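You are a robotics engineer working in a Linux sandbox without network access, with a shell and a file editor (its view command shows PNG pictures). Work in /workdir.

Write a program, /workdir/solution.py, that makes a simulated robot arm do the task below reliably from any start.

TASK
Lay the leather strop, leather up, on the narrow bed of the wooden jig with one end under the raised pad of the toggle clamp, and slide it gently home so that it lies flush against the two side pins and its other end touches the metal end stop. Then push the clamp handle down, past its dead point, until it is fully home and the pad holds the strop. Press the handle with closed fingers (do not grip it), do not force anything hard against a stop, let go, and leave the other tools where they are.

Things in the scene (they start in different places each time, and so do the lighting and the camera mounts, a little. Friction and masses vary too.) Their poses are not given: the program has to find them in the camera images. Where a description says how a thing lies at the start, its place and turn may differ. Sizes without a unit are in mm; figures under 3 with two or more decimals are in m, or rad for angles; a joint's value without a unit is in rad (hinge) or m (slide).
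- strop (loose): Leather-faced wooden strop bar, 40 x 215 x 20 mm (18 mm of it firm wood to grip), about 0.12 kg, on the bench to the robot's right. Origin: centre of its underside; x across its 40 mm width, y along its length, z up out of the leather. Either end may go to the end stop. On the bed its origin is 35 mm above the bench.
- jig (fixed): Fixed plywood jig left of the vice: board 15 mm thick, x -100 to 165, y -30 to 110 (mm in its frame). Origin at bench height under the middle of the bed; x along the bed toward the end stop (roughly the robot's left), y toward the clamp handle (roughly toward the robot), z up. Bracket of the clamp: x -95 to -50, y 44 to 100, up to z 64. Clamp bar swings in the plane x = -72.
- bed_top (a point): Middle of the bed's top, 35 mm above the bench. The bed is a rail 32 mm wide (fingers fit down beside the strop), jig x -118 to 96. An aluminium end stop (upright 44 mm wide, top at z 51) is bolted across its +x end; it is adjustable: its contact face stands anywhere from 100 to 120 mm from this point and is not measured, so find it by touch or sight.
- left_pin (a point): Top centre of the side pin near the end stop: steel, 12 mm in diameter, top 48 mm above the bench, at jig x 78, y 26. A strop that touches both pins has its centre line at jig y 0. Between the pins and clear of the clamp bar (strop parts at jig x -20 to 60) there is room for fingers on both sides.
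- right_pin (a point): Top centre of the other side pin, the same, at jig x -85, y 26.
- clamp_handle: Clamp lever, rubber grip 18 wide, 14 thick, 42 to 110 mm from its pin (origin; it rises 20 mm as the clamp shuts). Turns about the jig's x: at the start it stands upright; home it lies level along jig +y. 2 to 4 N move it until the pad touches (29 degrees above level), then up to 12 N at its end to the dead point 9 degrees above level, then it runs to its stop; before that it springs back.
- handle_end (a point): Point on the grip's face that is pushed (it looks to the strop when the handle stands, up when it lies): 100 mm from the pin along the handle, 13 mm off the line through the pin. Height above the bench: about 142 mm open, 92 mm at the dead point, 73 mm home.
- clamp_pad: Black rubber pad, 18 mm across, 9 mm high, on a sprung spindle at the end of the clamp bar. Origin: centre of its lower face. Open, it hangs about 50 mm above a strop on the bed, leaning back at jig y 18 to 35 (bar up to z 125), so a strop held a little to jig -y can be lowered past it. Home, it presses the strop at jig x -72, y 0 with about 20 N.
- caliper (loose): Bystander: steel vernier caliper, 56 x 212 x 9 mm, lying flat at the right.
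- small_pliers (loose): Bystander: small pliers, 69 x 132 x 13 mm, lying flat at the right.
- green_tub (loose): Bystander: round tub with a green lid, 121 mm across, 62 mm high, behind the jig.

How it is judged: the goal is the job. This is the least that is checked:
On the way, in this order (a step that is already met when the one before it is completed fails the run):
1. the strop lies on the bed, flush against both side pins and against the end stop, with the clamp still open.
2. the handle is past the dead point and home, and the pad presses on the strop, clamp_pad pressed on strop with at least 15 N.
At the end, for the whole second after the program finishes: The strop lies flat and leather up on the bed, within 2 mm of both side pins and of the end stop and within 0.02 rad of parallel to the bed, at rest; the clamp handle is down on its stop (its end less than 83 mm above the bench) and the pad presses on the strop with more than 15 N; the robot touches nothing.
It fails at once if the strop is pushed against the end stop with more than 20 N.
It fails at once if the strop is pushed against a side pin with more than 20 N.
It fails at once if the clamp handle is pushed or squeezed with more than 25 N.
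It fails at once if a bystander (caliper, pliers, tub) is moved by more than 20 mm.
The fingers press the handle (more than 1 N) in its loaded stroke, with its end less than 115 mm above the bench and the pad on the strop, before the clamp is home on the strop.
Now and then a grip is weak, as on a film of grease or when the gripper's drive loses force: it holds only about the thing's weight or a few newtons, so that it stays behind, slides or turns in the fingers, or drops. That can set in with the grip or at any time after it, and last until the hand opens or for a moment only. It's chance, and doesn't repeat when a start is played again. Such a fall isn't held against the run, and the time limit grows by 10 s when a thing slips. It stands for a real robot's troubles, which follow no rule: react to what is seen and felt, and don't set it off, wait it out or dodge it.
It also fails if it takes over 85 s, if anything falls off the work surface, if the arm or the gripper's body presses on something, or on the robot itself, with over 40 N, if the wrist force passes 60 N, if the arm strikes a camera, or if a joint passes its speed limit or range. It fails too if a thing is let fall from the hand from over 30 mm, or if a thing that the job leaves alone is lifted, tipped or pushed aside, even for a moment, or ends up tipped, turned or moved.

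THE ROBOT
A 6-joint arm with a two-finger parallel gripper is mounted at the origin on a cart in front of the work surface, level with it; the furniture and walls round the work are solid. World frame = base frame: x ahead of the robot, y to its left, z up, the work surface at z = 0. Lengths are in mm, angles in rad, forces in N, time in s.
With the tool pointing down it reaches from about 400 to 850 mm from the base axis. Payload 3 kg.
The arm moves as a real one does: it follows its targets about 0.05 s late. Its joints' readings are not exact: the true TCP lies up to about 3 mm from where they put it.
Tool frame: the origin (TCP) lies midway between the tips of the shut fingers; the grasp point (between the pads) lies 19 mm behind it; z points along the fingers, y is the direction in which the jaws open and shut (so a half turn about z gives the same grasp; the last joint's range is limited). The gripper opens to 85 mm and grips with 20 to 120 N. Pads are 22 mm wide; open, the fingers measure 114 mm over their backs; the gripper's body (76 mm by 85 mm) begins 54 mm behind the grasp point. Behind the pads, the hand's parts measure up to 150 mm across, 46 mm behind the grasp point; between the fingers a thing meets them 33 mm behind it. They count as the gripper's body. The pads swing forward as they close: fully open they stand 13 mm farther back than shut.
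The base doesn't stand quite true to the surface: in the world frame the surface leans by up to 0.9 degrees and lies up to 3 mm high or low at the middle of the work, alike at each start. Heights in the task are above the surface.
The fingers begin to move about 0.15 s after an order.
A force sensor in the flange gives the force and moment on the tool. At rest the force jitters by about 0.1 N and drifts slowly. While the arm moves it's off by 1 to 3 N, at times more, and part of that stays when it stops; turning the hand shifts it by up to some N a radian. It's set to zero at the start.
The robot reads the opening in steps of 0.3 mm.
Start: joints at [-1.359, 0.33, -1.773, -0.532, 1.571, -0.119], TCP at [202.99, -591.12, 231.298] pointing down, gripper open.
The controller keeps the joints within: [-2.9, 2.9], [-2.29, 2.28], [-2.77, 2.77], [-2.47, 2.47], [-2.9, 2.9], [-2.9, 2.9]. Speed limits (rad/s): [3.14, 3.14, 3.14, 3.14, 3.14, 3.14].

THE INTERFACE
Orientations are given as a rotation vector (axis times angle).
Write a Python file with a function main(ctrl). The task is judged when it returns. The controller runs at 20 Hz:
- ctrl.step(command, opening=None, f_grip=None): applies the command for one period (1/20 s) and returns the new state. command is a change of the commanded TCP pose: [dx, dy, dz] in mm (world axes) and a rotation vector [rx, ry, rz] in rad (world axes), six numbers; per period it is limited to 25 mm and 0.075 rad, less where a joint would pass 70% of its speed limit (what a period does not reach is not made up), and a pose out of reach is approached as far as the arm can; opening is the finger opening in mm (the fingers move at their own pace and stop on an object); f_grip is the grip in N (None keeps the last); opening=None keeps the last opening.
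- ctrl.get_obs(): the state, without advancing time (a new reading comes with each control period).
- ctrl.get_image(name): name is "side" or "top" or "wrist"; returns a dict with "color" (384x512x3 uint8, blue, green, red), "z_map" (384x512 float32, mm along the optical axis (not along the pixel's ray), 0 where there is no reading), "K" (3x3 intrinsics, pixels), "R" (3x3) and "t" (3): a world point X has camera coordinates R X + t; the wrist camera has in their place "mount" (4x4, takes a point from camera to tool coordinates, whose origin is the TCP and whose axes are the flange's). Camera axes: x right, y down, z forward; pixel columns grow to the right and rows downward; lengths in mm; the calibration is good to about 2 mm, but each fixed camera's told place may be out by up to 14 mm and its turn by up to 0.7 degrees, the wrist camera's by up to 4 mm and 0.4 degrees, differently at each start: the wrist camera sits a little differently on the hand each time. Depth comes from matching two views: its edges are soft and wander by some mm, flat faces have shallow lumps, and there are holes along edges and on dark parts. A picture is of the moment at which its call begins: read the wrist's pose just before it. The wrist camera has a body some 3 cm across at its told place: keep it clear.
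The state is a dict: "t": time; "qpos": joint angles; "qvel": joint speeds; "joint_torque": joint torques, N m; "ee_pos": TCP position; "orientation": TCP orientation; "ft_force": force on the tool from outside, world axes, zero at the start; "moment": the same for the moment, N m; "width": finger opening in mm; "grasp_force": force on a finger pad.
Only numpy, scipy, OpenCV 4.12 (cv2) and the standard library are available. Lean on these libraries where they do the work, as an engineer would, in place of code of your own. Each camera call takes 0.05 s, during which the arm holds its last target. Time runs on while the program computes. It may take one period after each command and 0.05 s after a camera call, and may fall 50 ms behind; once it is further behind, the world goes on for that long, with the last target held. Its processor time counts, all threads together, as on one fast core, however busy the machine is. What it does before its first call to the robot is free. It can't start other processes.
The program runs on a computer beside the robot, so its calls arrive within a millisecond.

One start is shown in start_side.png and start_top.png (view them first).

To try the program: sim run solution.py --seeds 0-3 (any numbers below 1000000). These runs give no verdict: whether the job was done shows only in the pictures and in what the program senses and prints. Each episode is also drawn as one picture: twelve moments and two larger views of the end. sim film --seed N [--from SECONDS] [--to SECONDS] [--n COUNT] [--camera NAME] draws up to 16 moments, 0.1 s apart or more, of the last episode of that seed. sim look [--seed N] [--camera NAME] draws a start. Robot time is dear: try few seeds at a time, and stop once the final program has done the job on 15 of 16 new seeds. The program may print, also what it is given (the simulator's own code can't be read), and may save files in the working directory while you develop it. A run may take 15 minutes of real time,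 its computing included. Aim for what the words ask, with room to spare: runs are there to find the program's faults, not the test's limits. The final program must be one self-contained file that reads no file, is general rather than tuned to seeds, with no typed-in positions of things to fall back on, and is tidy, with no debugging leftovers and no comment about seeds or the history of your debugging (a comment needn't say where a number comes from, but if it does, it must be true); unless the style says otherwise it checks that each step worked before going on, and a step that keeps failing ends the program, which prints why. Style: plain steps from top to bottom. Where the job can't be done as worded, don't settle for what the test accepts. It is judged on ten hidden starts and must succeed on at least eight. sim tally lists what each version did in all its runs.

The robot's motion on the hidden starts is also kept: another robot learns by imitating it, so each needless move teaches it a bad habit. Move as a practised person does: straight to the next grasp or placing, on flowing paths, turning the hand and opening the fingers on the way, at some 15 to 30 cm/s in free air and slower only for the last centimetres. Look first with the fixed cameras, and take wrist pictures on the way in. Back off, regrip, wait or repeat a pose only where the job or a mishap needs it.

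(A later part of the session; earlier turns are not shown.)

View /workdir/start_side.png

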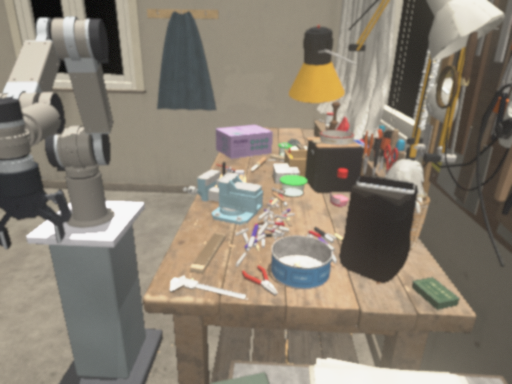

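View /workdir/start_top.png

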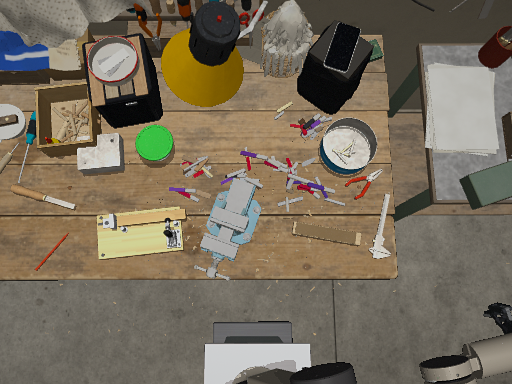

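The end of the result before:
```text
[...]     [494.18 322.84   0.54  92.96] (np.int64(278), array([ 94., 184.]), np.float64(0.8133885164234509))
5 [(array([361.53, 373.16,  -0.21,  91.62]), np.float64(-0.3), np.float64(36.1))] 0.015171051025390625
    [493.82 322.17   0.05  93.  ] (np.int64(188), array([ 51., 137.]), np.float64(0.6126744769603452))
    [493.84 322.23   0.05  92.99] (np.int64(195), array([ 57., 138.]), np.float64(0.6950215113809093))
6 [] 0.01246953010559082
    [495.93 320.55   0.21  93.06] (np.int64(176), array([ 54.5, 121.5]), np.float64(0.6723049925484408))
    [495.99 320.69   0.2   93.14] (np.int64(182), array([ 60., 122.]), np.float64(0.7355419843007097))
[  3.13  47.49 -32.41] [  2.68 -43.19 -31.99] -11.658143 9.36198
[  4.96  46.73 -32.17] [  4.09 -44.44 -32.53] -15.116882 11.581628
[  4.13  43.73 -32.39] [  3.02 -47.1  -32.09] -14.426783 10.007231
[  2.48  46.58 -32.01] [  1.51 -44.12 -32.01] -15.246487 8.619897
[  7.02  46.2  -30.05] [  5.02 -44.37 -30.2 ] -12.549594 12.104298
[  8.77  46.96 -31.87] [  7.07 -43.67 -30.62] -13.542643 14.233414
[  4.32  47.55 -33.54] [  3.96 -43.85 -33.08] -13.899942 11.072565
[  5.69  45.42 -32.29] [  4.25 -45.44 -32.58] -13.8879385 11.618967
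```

```bash
cd /workdir; cat > mot.py <<'E'


# ---------------------------------------------------------------- motion

DOWN = pose(turn=(0, np.pi, 0))     # fingers down, jaws across the x axis, camera on the -x side


class Arm:
    """Keeps the commanded pose and velocity, so that one move flows into the next."""

    def __init__(self, ctrl):
        self.ctrl = ctrl
        self.obs = ctrl.get_obs()
        self.target = self.hand()
        self.velocity = np.zeros(3)
        self.opening = None

    def hand(self):
        return pose(*self.obs["ee_pos"], self.obs["orientation"])

    def step(self, change):
        self.obs = self.ctrl.step(change, self.opening, 60)
        self.target[:3, :3] = Rotation.from_rotvec(change[3:]).as_matrix() @ self.target[:3, :3]
        self.target[:3, 3] += change[:3]
        self.velocity = change[:3] / DT

    def wait(self, seconds):
        for _ in range(round(seconds / DT)):
            self.step(np.zeros(6))

    def difference(self, goal):
        turn = Rotation.from_matrix(goal[:3, :3] @ self.target[:3, :3].T).as_rotvec()
        return np.r_[goal[:3, 3] - self.target[:3, 3], turn]

    def move(self, goal, speed, end_velocity=(0, 0, 0)):
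        change = self.difference(goal)
        steps = int(max(np.linalg.norm(change[:3]) / speed, np.linalg.norm(change[3:]) / 0.8, 0.2) / DT + 0.5)
        path = CubicHermiteSpline([0, steps * DT], [np.zeros(6), change],
                                  [np.r_[self.velocity, 0, 0, 0], np.r_[end_velocity, 0, 0, 0]])
        for increment in np.diff(path(np.arange(steps + 1) * DT), axis=0):
            self.step(increment)
        self.velocity = np.array(end_velocity, float)

    def look(self):
        self.obs = self.ctrl.get_obs()
        return View(self.ctrl.get_image("wrist"), self.hand())
E
cat > dev.py <<'E'

import pickle, os, traceback
class Rec:
    def __init__(s,c): s.c=c;s.log=[];s.shots=[];s.marks=[]
    def step(s,cmd,opening=None,f_grip=None):
        o=s.c.step(cmd,opening,f_grip);s.log.append((np.array(cmd),opening,o));return o
    def get_obs(s): return s.c.get_obs()
    def get_image(s,n):
        o=s.c.get_obs();im=s.c.get_image(n);s.shots.append((n,o,im));return im
_main=main
def main(ctrl):
    np.set_printoptions(precision=2,suppress=True,linewidth=170)
    r=Rec(ctrl)
    try:_main(r)
    except Exception: print(traceback.format_exc())
    i=0
    while os.path.exists(f'/workdir/data/r{i}.pkl'): i+=1
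    print('log',i,'t',ctrl.get_obs()['t'])
    pickle.dump(dict(log=r.log,shots=r.shots),open(f'/workdir/data/r{i}.pkl','wb'))
E
cat > m2.py <<'E'

def main(ctrl):
    arm=Arm(ctrl);top=View(ctrl.get_image('top'));bench=top.bench()
    for m,w in top.bars():
        h=local(bench,m[:3,3])[2]
        if abs(h-35)<5: jig=top.fit_outline(onto(bench,m@pose(11)),JIG_OUTLINE,10)
        if abs(h-20)<4 and w>33 and m[1,3]<0: strop=onto(bench,m)
    P=local(jig,top.points);P=P[(abs(P[:,1])<15)&(P[:,0]>90)&(P[:,0]<145)&(P[:,2]>43)];stop=P[:,0].mean()-6
    arm.opening=64
    arm.move(strop@pose(-15,0,115)@DOWN,220,strop[:3,:3]@[40,0,-120])
    v=arm.look();m=min((m for m,w in v.bars()),key=lambda m:np.linalg.norm(m[:3,3]-strop[:3,3]))
    s2=onto(v.bench(),m);jig[:3,3]+=s2[:3,3]-strop[:3,3];print(s2[:3,3]-strop[:3,3],stop);strop=s2
    arm.move(strop@pose(0,0,3)@DOWN,100)
    arm.opening=0;arm.wait(.6)
    up=np.array([0,0,1.]);H=190
    over=jig@pose(stop-107.5-6,-35,H)@DOWN
    d=over[:3,3]-arm.target[:3,3];d[2]=0;d/=np.linalg.norm(d)
    arm.move(pose(z=80)@arm.target,130,up*220);arm.look()
    arm.move(pose(*(d*100+up*107))@arm.target,200,d*250)
    arm.move(pose(*(-d*50))@over,230,d*150)
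    v=arm.look();j=v.fit_outline(onto(v.bench(),jig),JIG_OUTLINE,14);print(local(jig,j[:3,3]),v.dbg);jig=j
    arm.move(jig@pose(stop-107.5-6,-15,110)@DOWN,140,-up*140)
    v=arm.look();j=v.fit_outline(onto(v.bench(),jig),JIG_OUTLINE,5);print(j is not None and local(jig,j[:3,3]),v.dbg)
    arm.move(jig@pose(stop-107.5-6,-6,43)@DOWN,90,-up*10)
    R=jig[:3,:3]
    def show(n):print(n,round(arm.obs['t'],2),local(jig,arm.target[:3,3]),local(jig,arm.obs['ee_pos']),(arm.obs['ft_force']-f0)@R,(arm.obs['moment']-m0)@R*10)
    for k in range(3):arm.step(np.r_[R@[0,0,-.3],0,0,0])
    f0=arm.obs['ft_force'];m0=arm.obs['moment']
    for ax,sg in((2,-1),(1,1),(0,1)):
        for k in range(60):
            arm.step(np.r_[R[:,ax]*sg*.25,0,0,0]);show(ax)
            if -sg*((arm.obs['ft_force']-f0)@R)[ax]>7:break
        for k in range(4):arm.wait(.05);show('w')
        if ax:
          for k in range(20):
            arm.step(np.r_[R[:,ax]*sg*-.1,0,0,0]);show('b')
            if -sg*((arm.obs['ft_force']-f0)@R)[ax]<3:break
    arm.look()
    arm.opening=60;arm.wait(.4);x=local(jig,arm.target[:3,3])[0]
    arm.move(jig@pose(x,0,95)@DOWN,100,up*150);arm.look();arm.opening=0
    arm.move(jig@pose(-72,47,141)@DOWN,100);arm.wait(.3);arm.look()
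    f0=arm.obs['ft_force'];m0=arm.obs['moment']
    for a in np.radians(np.arange(93,-3,-1.5)):
        y=75+97*np.cos(a)-13*np.sin(a)-7.5;z=42+20*min(1,(np.pi/2-a)/1.2)+97*np.sin(a)+13*np.cos(a)
        arm.step(arm.difference(jig@pose(-72,y,z)@DOWN));show(round(np.degrees(a),1))
        if np.linalg.norm(arm.obs['ft_force']-f0)>19:break
    arm.move(pose(z=60)@arm.target,100);arm.opening=80
    arm.move(jig@pose(-10,90,170)@DOWN,150);arm.wait(.2);arm.look()
    arm.move(jig@pose(150,30,130)@DOWN,150);arm.wait(.2);arm.look()
E
cat vis.py mot.py m2.py dev.py > ex2.py; sim run ex2.py --seeds 0
cat > sh.py <<'E'
import pickle,cv2,numpy as np,sys
d=pickle.load(open(f'/workdir/data/r{sys.argv[1]}.pkl','rb'))
S=d['shots'] if len(sys.argv)>2 else [s for s in d['shots'] if s[0]=='wrist']
ims=[cv2.putText(s[2]['color'].copy(),f"{s[1]['t']:.2f}",(5,20),0,.7,(0,255,255),2) for s in S]
zs=[cv2.applyColorMap(np.clip(s[2]['z_map']/2,0,255).astype(np.uint8),cv2.COLORMAP_TURBO) for s in S]
for n,L in(('a',ims),('b',zs)):
    L+=[L[0]*0]*(-len(L)%4);cv2.imwrite(f'/workdir/{n}.png',np.vstack([np.hstack(L[i:i+4]) for i in range(0,len(L),4)]))
E
python3 sh.py 0
```

View /workdir/a.png

```text
seed 0: ran (22.59 s, 0.14 s of it while the program computed)
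  peaks (forces smoothed over 0.04 s; joint_speed as a share of its limit): {'wrist_N': 29.22, 'joint_speed': 0.38}
  printed:
    [-5.65 -1.55 -2.06] 112.6580315864383
    [3.1  0.3  0.65] (np.int64(65), array([34., 31.]), np.float64(0.2537673713353383))
    [ 0.64  0.55 -0.29] (np.int64(97), array([35., 62.]), np.float64(0.43687046190119094))
    2 8.79 [-0.84 -6.   41.85] [-0.88 -6.42 42.83] [ 0.06 -0.31 -0.2 ] [ 0.05 -0.02 -0.05]
    2 8.84 [-0.84 -6.   41.6 ] [-0.91 -6.37 42.55] [ 0.28 -0.01 -0.08] [ 0.07 -0.15  0.01]
    2 8.89 [-0.84 -6.   41.35] [-0.93 -6.32 42.28] [ 0.33  0.12 -0.03] [ 0.11 -0.19  0.04]
    2 8.94 [-0.84 -6.   41.1 ] [-0.94 -6.28 42.  ] [-0.04  0.21 -0.09] [ 0.14 -0.1   0.01]
    2 8.99 [-0.84 -6.   40.85] [-0.95 -6.25 41.72] [-0.21  0.23  0.43] [ 0.1  -0.01 -0.  ]
    2 9.04 [-0.84 -6.   40.6 ] [-0.96 -6.22 41.45] [-0.34  0.53  0.01] [ 0.29  0.1  -0.08]
    2 9.09 [-0.84 -6.   40.35] [-0.97 -6.21 41.18] [-0.34  0.88  0.1 ] [ 0.28  0.01 -0.05]
    2 9.14 [-0.84 -6.   40.1 ] [-0.97 -6.19 40.92] [-0.05  0.3   0.11] [ 0.19 -0.02 -0.09]
    2 9.19 [-0.84 -6.   39.85] [-0.98 -6.18 40.66] [-0.67  0.36  0.3 ] [ 0.06  0.09 -0.04]
    2 9.24 [-0.84 -6.   39.6 ] [-0.98 -6.17 40.4 ] [-0.12  0.48  0.23] [ 0.14  0.02 -0.08]
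    2 9.29 [-0.84 -6.   39.35] [-0.98 -6.16 40.14] [-0.26 -0.17  0.24] [-0.06  0.01 -0.05]
    2 9.34 [-0.84 -6.   39.1 ] [-0.98 -6.15 39.89] [ 0.16 -0.4   0.33] [-0.11 -0.11  0.01]
    2 9.39 [-0.84 -6.   38.85] [-0.99 -6.15 39.63] [0.38 0.12 0.1 ] [ 0.05 -0.11  0.  ]
    2 9.44 [-0.84 -6.   38.6 ] [-0.98 -6.14 39.38] [0.2  0.43 0.37] [ 0.08 -0.11 -0.07]
    2 9.49 [-0.84 -6.   38.35] [-0.99 -6.14 39.12] [-0.2  -0.06 -0.37] [-0.02  0.05 -0.05]
    2 9.54 [-0.84 -6.   38.1 ] [-0.99 -6.13 38.86] [-0.3  -0.27 -0.4 ] [ 0.09  0.04 -0.05]
    2 9.59 [-0.84 -6.   37.85] [-0.93 -6.26 38.82] [-0.8   1.19  5.51] [3.72 1.05 0.08]
    2 9.64 [-0.84 -6.   37.6 ] [-0.88 -6.39 38.8 ] [-1.84  2.01  9.6 ] [6.49 2.25 0.01]
    w 9.69 [-0.84 -6.   37.6 ] [-0.84 -6.49 38.8 ] [-1.71  2.4  10.46] [ 6.94  2.48 -0.05]
    w 9.74 [-0.84 -6.   37.6 ] [-0.83 -6.5  38.8 ] [-1.89  3.12 10.38] [ 7.09  2.5  -0.07]
    w 9.79 [-0.84 -6.   37.6 ] [-0.83 -6.5  38.8 ] [-1.83  2.76 10.26] [ 7.    2.51 -0.04]
    w 9.84 [-0.84 -6.   37.6 ] [-0.83 -6.5  38.8 ] [-2.21  2.64 10.47] [ 7.03  2.55 -0.02]
    b 9.89 [-0.84 -6.   37.7 ] [-0.83 -6.5  38.8 ] [-2.2   2.85 10.32] [ 7.01  2.49 -0.02]
    b 9.94 [-0.84 -6.   37.8 ] [-0.83 -6.5  38.8 ] [-1.95  2.52 10.25] [7.   2.47 0.  ]
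    b 9.99 [-0.84 -6.   37.9 ] [-0.83 -6.5  38.8 ] [-1.98  2.67 10.44] [ 7.09  2.54 -0.03]
    b 10.04 [-0.84 -6.   38.  ] [-0.83 -6.5  38.8 ] [-2.06  2.9  10.52] [ 7.07  2.55 -0.03]
    b 10.09 [-0.84 -6.   38.1 ] [-0.83 -6.5  38.8 ] [-2.06  2.82 10.54] [ 7.06  2.61 -0.05]
    b 10.14 [-0.84 -6.   38.2 ] [-0.83 -6.5  38.8 ] [-1.9   2.87 10.46] [6.98 2.48 0.01]
    b 10.19 [-0.84 -6.   38.3 ] [-0.83 -6.5  38.8 ] [-1.83  2.4  10.55] [ 6.92  2.52 -0.01]
    b 10.24 [-0.84 -6.   38.4 ] [-0.83 -6.5  38.8 ] [-2.1   2.57 10.6 ] [ 7.13  2.5  -0.06]
    b 10.29 [-0.84 -6.   38.5 ] [-0.83 -6.5  38.8 ] [-2.23  2.67 10.35] [ 7.    2.52 -0.04]
    b 10.34 [-0.84 -6.   38.6 ] [-0.83 -6.5  38.8 ] [-2.04  2.62 10.37] [ 7.09  2.53 -0.03]
    b 10.39 [-0.84 -6.   38.7 ] [-0.83 -6.5  38.8 ] [-1.94  2.62 10.02] [ 7.05  2.51 -0.05]
    b 10.44 [-0.84 -6.   38.8 ] [-0.83 -6.5  38.8 ] [-1.87  2.69 10.61] [ 7.06  2.52 -0.06]
    b 10.49 [-0.84 -6.   38.9 ] [-0.83 -6.5  38.8 ] [-2.16  2.83 10.25] [ 7.04  2.47 -0.04]
    b 10.54 [-0.84 -6.   39.  ] [-0.83 -6.5  38.8 ] [-1.91  2.55 10.41] [7.05 2.47 0.01]
    b 10.59 [-0.84 -6.   39.1 ] [-0.83 -6.5  38.8 ] [-1.89  2.43 10.53] [ 7.03  2.47 -0.06]
    b 10.64 [-0.84 -6.   39.2 ] [-0.83 -6.5  38.8 ] [-2.08  2.85 10.27] [ 7.03  2.48 -0.05]
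    b 10.69 [-0.84 -6.   39.3 ] [-0.83 -6.5  38.8 ] [-1.86  2.72 10.56] [ 7.05  2.46 -0.03]
    b 10.74 [-0.84 -6.   39.4 ] [-0.83 -6.5  38.8 ] [-2.12  2.63 10.44] [ 6.97  2.57 -0.01]
    b 10.79 [-0.84 -6.   39.5 ] [-0.83 -6.5  38.8 ] [-2.02  2.74 10.33] [ 7.03  2.45 -0.04]
    b 10.84 [-0.84 -6.   39.6 ] [-0.83 -6.5  38.8 ] [-1.93  2.54 10.45] [ 7.06  2.5  -0.02]
    1 10.89 [-0.84 -5.75 39.6 ] [-0.83 -6.5  38.8 ] [-2.06  2.72 10.78] [ 7.02  2.63 -0.05]
    1 10.94 [-0.84 -5.5  39.6 ] [-0.83 -6.5  38.8 ] [-2.07  2.58 10.5 ] [6.98 2.54 0.02]
    1 10.99 [-0.84 -5.25 39.6 ] [-0.86 -6.43 38.77] [ 1.13 -3.04 13.81] [-4.23 -2.86  0.01]
    1 11.04 [-0.84 -5.   39.6 ] [-0.88 -6.38 38.75] [ 1.43 -4.14 17.63] [-5.62 -3.83 -0.04]
    1 11.09 [-0.84 -4.75 39.6 ] [-0.9  -6.32 38.72] [ 2.04 -5.18 21.72] [-7.11 -4.79  0.03]
    1 11.14 [-0.84 -4.5  39.6 ] [-0.92 -6.27 38.69] [ 2.25 -5.68 25.95] [-8.85 -5.66  0.01]
    1 11.19 [-0.84 -4.25 39.6 ] [-0.95 -6.21 38.7 ] [ 2.39 -5.18 24.89] [-7.35 -5.21  0.98]
    1 11.24 [-0.84 -4.   39.6 ] [-0.98 -6.1  38.69] [ 2.18 -6.31 26.48] [-8.95 -5.23  0.48]
    1 11.29 [-0.84 -3.75 39.6 ] [-0.96 -5.95 38.7 ] [-1.32 -6.72 25.84] [-10.4    1.39   0.32]
    1 11.34 [-0.84 -3.5  39.6 ] [-0.95 -5.57 38.7 ] [-0.15 -6.39 24.92] [-9.98  0.37 -0.02]
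    1 11.39 [-0.84 -3.25 39.6 ] [-0.95 -5.27 38.7 ] [-0.34 -6.55 25.34] [-10.11   0.27  -0.06]
    1 11.44 [-0.84 -3.   39.6 ] [-0.94 -5.   38.7 ] [-0.43 -6.77 24.67] [-10.14   0.24  -0.08]
    1 11.49 [-0.84 -2.75 39.6 ] [-0.93 -4.74 38.7 ] [-0.17 -6.53 24.82] [-9.8   0.41  0.71]
    1 11.54 [-0.84 -2.5  39.6 ] [-0.93 -4.49 38.7 ] [-0.03 -7.11 24.89] [-10.13   0.15   0.18]
    w 11.59 [-0.84 -2.5  39.6 ] [-0.92 -4.29 38.71] [ 0.2  -7.07 25.4 ] [-10.17   0.27   0.21]
    w 11.64 [-0.84 -2.5  39.6 ] [-0.92 -4.26 38.71] [ 0.03 -6.81 25.33] [-10.15   0.18   0.18]
    w 11.69 [-0.84 -2.5  39.6 ] [-0.92 -4.26 38.71] [ 0.23 -6.87 25.28] [-10.13   0.1    0.11]
    w 11.74 [-0.84 -2.5  39.6 ] [-0.92 -4.26 38.71] [ 0.19 -7.08 25.07] [-10.2    0.18   0.24]
    b 11.79 [-0.84 -2.6  39.6 ] [-0.92 -4.26 38.71] [ 0.19 -7.4  24.68] [-10.24   0.14   0.23]
    b 11.84 [-0.84 -2.7  39.6 ] [-0.92 -4.26 38.71] [ 0.02 -7.01 25.11] [-10.22   0.15   0.21]
    b 11.89 [-0.84 -2.8  39.6 ] [-0.92 -4.26 38.71] [-0.02 -7.56 25.01] [-10.25   0.09   0.26]
    b 11.94 [-0.84 -2.9  39.6 ] [-0.92 -4.25 38.7 ] [ 0.48 -7.14 25.17] [-10.24   0.14   0.2 ]
    b 11.99 [-0.84 -3.   39.6 ] [-0.92 -4.25 38.71] [ 0.3  -7.29 25.28] [-10.31   0.17   0.29]
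    b 12.04 [-0.84 -3.1  39.6 ] [-0.92 -4.26 38.71] [ 0.16 -7.14 25.27] [-10.21   0.19   0.26]
    b 12.09 [-0.84 -3.2  39.6 ] [-0.92 -4.26 38.71] [ 0.25 -7.43 25.33] [-10.26   0.17   0.2 ]
    b 12.14 [-0.84 -3.3  39.6 ] [-0.92 -4.26 38.71] [ 0.2  -7.16 24.98] [-10.25   0.12   0.19]
    b 12.19 [-0.84 -3.4  39.6 ] [-0.92 -4.26 38.71] [ 0.21 -7.21 25.04] [-10.24   0.18   0.22]
    b 12.24 [-0.84 -3.5  39.6 ] [-0.92 -4.26 38.71] [ 0.21 -7.19 24.96] [-10.16   0.08   0.21]
    b 12.29 [-0.84 -3.6  39.6 ] [-0.92 -4.26 38.71] [ 0.16 -7.03 25.14] [-10.21   0.02   0.23]
    b 12.34 [-0.84 -3.7  39.6 ] [-0.92 -4.26 38.71] [ 0.07 -7.27 25.02] [-10.14   0.13   0.23]
    b 12.39 [-0.84 -3.8  39.6 ] [-0.92 -4.26 38.71] [ 0.21 -7.38 25.19] [-10.25   0.14   0.15]
    b 12.44 [-0.84 -3.9  39.6 ] [-0.92 -4.25 38.71] [ 0.52 -7.07 25.15] [-10.23   0.05   0.16]
    b 12.49 [-0.84 -4.   39.6 ] [-0.92 -4.25 38.71] [ 0.27 -7.24 25.4 ] [-10.26   0.11   0.19]
    b 12.54 [-0.84 -4.1  39.6 ] [-0.92 -4.26 38.71] [ 0.08 -7.17 25.05] [-10.27   0.06   0.17]
    b 12.59 [-0.84 -4.2  39.6 ] [-0.92 -4.26 38.71] [ 0.34 -6.99 25.03] [-10.26   0.13   0.23]
    b 12.64 [-0.84 -4.3  39.6 ] [-0.92 -4.26 38.71] [ 0.18 -7.26 25.35] [-10.18   0.2    0.25]
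    b 12.69 [-0.84 -4.4  39.6 ] [-0.92 -4.26 38.71] [ 0.19 -7.14 25.12] [-10.15   0.17   0.24]
    b 12.74 [-0.84 -4.5  39.6 ] [-0.92 -4.26 38.71] [ 0.14 -7.31 25.26] [-10.25   0.1    0.17]
    0 12.79 [-0.59 -4.5  39.6 ] [-0.92 -4.26 38.71] [ 0.42 -7.35 25.17] [-10.27   0.09   0.23]
    0 12.84 [-0.34 -4.5  39.6 ] [-0.92 -4.26 38.71] [ 0.18 -7.3  25.31] [-10.23   0.13   0.35]
    0 12.89 [-0.09 -4.5  39.6 ] [-0.92 -4.26 38.71] [ 0.17 -7.17 25.2 ] [-10.23   0.16   0.22]
    0 12.94 [ 0.16 -4.5  39.6 ] [-0.92 -4.26 38.71] [ 0.23 -7.22 25.15] [-10.2    0.16   0.29]
    0 12.99 [ 0.41 -4.5  39.6 ] [-0.92 -4.25 38.71] [ 0.15 -7.32 25.45] [-10.29   0.06   0.23]
    0 13.04 [ 0.66 -4.5  39.6 ] [-0.92 -4.26 38.71] [ 0.31 -7.24 25.36] [-10.23   0.11   0.25]
    0 13.09 [ 0.91 -4.5  39.6 ] [-0.8  -4.16 38.69] [-5.85 -4.43 28.3 ] [-4.51 12.12  1.05]
    0 13.14 [ 1.16 -4.5  39.6 ] [-0.64 -4.06 38.69] [-6.96 -3.73 28.95] [-2.68 13.31  0.6 ]
    0 13.19 [ 1.41 -4.5  39.6 ] [-0.46 -3.95 38.69] [-6.65 -3.61 29.  ] [-2.6  13.31  0.51]
    0 13.24 [ 1.66 -4.5  39.6 ] [-0.27 -3.84 38.69] [-7.11 -3.26 28.7 ] [-2.43 13.33  0.32]
    w 13.29 [ 1.66 -4.5  39.6 ] [ 0.01 -3.79 38.73] [-6.04 -1.53 21.93] [ 0.29 10.83  0.17]
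    w 13.34 [ 1.66 -4.5  39.6 ] [ 0.12 -3.73 38.74] [-5.52 -1.77 21.65] [-0.84 10.05  0.08]
    w 13.39 [ 1.66 -4.5  39.6 ] [ 0.15 -3.71 38.73] [-5.65 -2.18 21.69] [-1.05 10.03  0.07]
    w 13.44 [ 1.66 -4.5  39.6 ] [ 0.17 -3.71 38.74] [-5.36 -1.65 21.44] [-0.96  9.89  0.06]
    93.0 15.89 [-72.    49.44 137.31] [-72.03  47.19 141.45] [ 0.18 -0.18  0.27] [-0.33 -0.14  0.01]
    91.5 15.94 [-72.    51.97 138.19] [-72.46  48.56 140.64] [0.39 0.2  1.37] [-0.22 -0.03  0.06]
    90.0 15.99 [-72.   54.5 139. ] [-73.16  50.86 139.72] [ 2.8  -3.02  8.85] [-7.05 -5.84 -0.42]
    88.5 16.04 [-72.    57.04 139.74] [-73.78  52.86 140.35] [ 3.2  -3.34  3.11] [-6.4 -8.3 -0.7]
    87.0 16.09 [-72.    59.59 140.42] [-74.53  55.15 140.85] [ 3.06 -1.68  1.37] [-4.13 -5.44 -0.33]
    85.5 16.14 [-72.    62.15 141.03] [-75.    57.57 141.4 ] [ 1.47 -1.34  1.04] [-3.24 -4.   -0.36]
    84.0 16.19 [-72.    64.71 141.57] [-74.85  60.24 142.02] [ 0.41 -2.41  0.59] [-3.85 -2.69 -0.27]
    82.5 16.24 [-72.    67.27 142.05] [-74.53  63.05 142.55] [-0.79 -0.92  0.66] [-2.73 -0.13 -0.05]
    81.0 16.29 [-72.    69.83 142.46] [-74.16  65.97 142.93] [-1.86  0.1   0.05] [-1.32  1.28  0.02]
    79.5 16.34 [-72.    72.39 142.8 ] [-73.77  68.84 143.29] [-2.55 -0.69  0.5 ] [-2.69  2.28  0.02]
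    78.0 16.39 [-72.    74.95 143.07] [-73.52  71.63 143.58] [-2.94 -1.74 -0.77] [-5.74  3.33  0.2 ]
    76.5 16.44 [-72.    77.5  143.28] [-73.37  74.41 143.74] [-3.62 -2.49 -0.29] [-6.52  4.92  0.35]
    75.0 16.49 [-72.    80.05 143.42] [-73.15  77.31 143.77] [-2.82 -1.28  1.18] [-3.05  4.43  0.3 ]
    73.5 16.54 [-72.    82.58 143.5 ] [-72.92  80.29 143.67] [-1.27 -0.24  2.48] [-1.51  2.17  0.2 ]
    72.0 16.59 [-72.    85.11 143.51] [-72.77  83.22 143.48] [-1.74 -0.11  3.7 ] [-2.1   2.11  0.14]
    70.5 16.64 [-72.    87.62 143.45] [-72.61  85.78 143.54] [-1.65 -0.64  2.27] [-3.03  3.35  0.29]
    69.0 16.69 [-72.    90.13 143.32] [-72.52  88.31 143.48] [-2.56 -0.13  0.77] [-3.44  4.58  0.26]
    67.5 16.74 [-72.    92.61 143.14] [-72.64  90.74 143.37] [-2.07 -1.68  0.76] [-4.49  3.51  0.3 ]
    66.0 16.79 [-72.    95.08 142.88] [-72.58  93.13 143.28] [-3.24 -2.29 -0.34] [-5.35  4.47  0.28]
    64.5 16.84 [-72.    97.53 142.57] [-72.52  95.51 143.13] [-3.17 -2.4   2.25] [-4.44  5.05  0.41]
    63.0 16.89 [-72.    99.95 142.18] [-72.46  97.89 142.9 ] [-3.95 -1.87  2.99] [-2.7   4.75  0.24]
    61.5 16.94 [-72.   102.36 141.74] [-72.38 100.27 142.6 ] [-3.26 -0.54  2.45] [-2.32  3.79  0.17]
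    60.0 16.99 [-72.   104.74 141.23] [-72.32 102.58 142.28] [-3.48 -1.28  4.73] [-2.62  4.29  0.17]
    58.5 17.04 [-72.   107.1  140.66] [-72.28 104.84 141.89] [-2.93 -0.71  6.88] [-2.51  4.23  0.33]
    57.0 17.09 [-72.   109.43 140.03] [-72.25 107.13 141.39] [-2.67 -1.05  7.77] [-2.37  3.9   0.24]
    55.5 17.14 [-72.   111.73 139.34] [-72.21 109.35 140.88] [-1.88 -1.2   8.27] [-2.39  3.58  0.21]
    54.0 17.19 [-72.   114.   138.59] [-72.16 111.53 140.31] [-2.02 -1.54  7.72] [-2.88  2.91  0.18]
    52.5 17.24 [-72.   116.24 137.78] [-72.12 113.74 139.64] [-2.5  -0.8   8.55] [-2.28  2.47  0.07]
    51.0 17.29 [-72.   118.44 136.91] [-72.09 115.98 138.84] [-1.59 -1.01  7.99] [-2.39  1.44  0.11]
    49.5 17.34 [-72.   120.61 135.98] [-72.07 118.2  137.96] [-1.85 -0.25  8.68] [-0.84  1.26 -0.  ]
    48.0 17.39 [-72.   122.74 135.  ] [-72.05 120.39 137.02] [-1.81 -0.7   8.76] [-0.96  0.89 -0.12]
    46.5 17.44 [-72.   124.84 133.96] [-72.04 122.54 136.02] [-2.07  0.54  8.07] [-0.59  0.89 -0.15]
    45.0 17.49 [-72.   126.9  132.87] [-72.03 124.65 134.97] [-1.49 -0.29  7.56] [-1.17  0.68 -0.16]
    43.5 17.54 [-72.   128.91 131.73] [-72.01 126.68 133.92] [-0.46  0.48  8.8 ] [ 0.11  0.46 -0.07]
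    42.0 17.59 [-72.   130.89 130.53] [-71.98 128.63 132.97] [-0.21  0.77  8.02] [-0.39  0.58  0.04]
    40.5 17.64 [-72.   132.82 129.28] [-71.95 130.51 132.09] [-1.02 -0.03  7.8 ] [-0.28  0.97 -0.1 ]
    39.0 17.69 [-72.   134.7  127.98] [-71.91 132.33 131.31] [-0.37  1.66  9.31] [1.03 0.97 0.09]
    37.5 17.74 [-72.   136.54 126.64] [-71.86 134.06 130.61] [-0.92  2.38  8.71] [1.27 1.36 0.02]
    36.0 17.79 [-72.   138.33 125.24] [-71.82 135.73 129.98] [-1.3   0.69  6.94] [-0.19  1.79  0.04]
    34.5 17.84 [-72.   140.08 123.8 ] [-71.77 137.35 129.23] [-0.97  0.53  6.02] [-0.03  2.15  0.01]
    33.0 17.89 [-72.   141.77 122.31] [-71.73 139.02 128.02] [-0.97  0.8   7.45] [1.93 2.53 0.02]
    31.5 17.94 [-72.   143.41 120.78] [-71.69 140.62 126.67] [-1.55  0.93  8.87] [ 1.18  2.11 -0.05]
    30.0 17.99 [-72.   145.   119.21] [-71.65 142.18 125.23] [-0.96  2.05 10.11] [2.76 1.81 0.03]
    28.5 18.04 [-72.   146.54 117.6 ] [-71.61 143.72 123.7 ] [-1.26  1.83 11.01] [3.87 1.59 0.06]
    27.0 18.09 [-72.   148.03 115.95] [-71.59 145.26 122.08] [-1.33  3.58 10.81] [4.8  1.31 0.08]
    25.5 18.14 [-72.   149.45 114.26] [-71.61 146.79 120.35] [-1.15  2.39  7.99] [ 2.61  0.86 -0.04]
    24.0 18.19 [-72.   150.83 112.53] [-71.64 148.32 118.52] [-1.87  3.44  5.99] [ 3.35  0.53 -0.12]
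    22.5 18.24 [-72.   152.14 110.77] [-71.68 149.83 116.61] [-1.17  3.63  3.91] [ 3.13 -0.11 -0.09]
    21.0 18.29 [-72.  153.4 108.9] [-71.77 151.31 114.5 ] [-0.89  0.14  2.08] [ 0.68 -0.06 -0.1 ]
    19.5 18.34 [-72.   154.6  106.63] [-71.82 152.68 112.07] [-1.13  3.77  6.65] [ 5.57 -0.48 -0.23]
    18.0 18.39 [-72.   155.74 104.34] [-71.7  153.61 109.78] [-1.18  0.9  11.94] [ 0.95  0.95 -0.04]
    16.5 18.44 [-72.   156.81 102.01] [-71.55 154.42 107.67] [-1.99  7.73 19.9 ] [13.73  3.09 -0.07]
    log 0 t 21.2917
seed 0 drawn, picture: /workdir/pics/film_10_0.png
1 run
```

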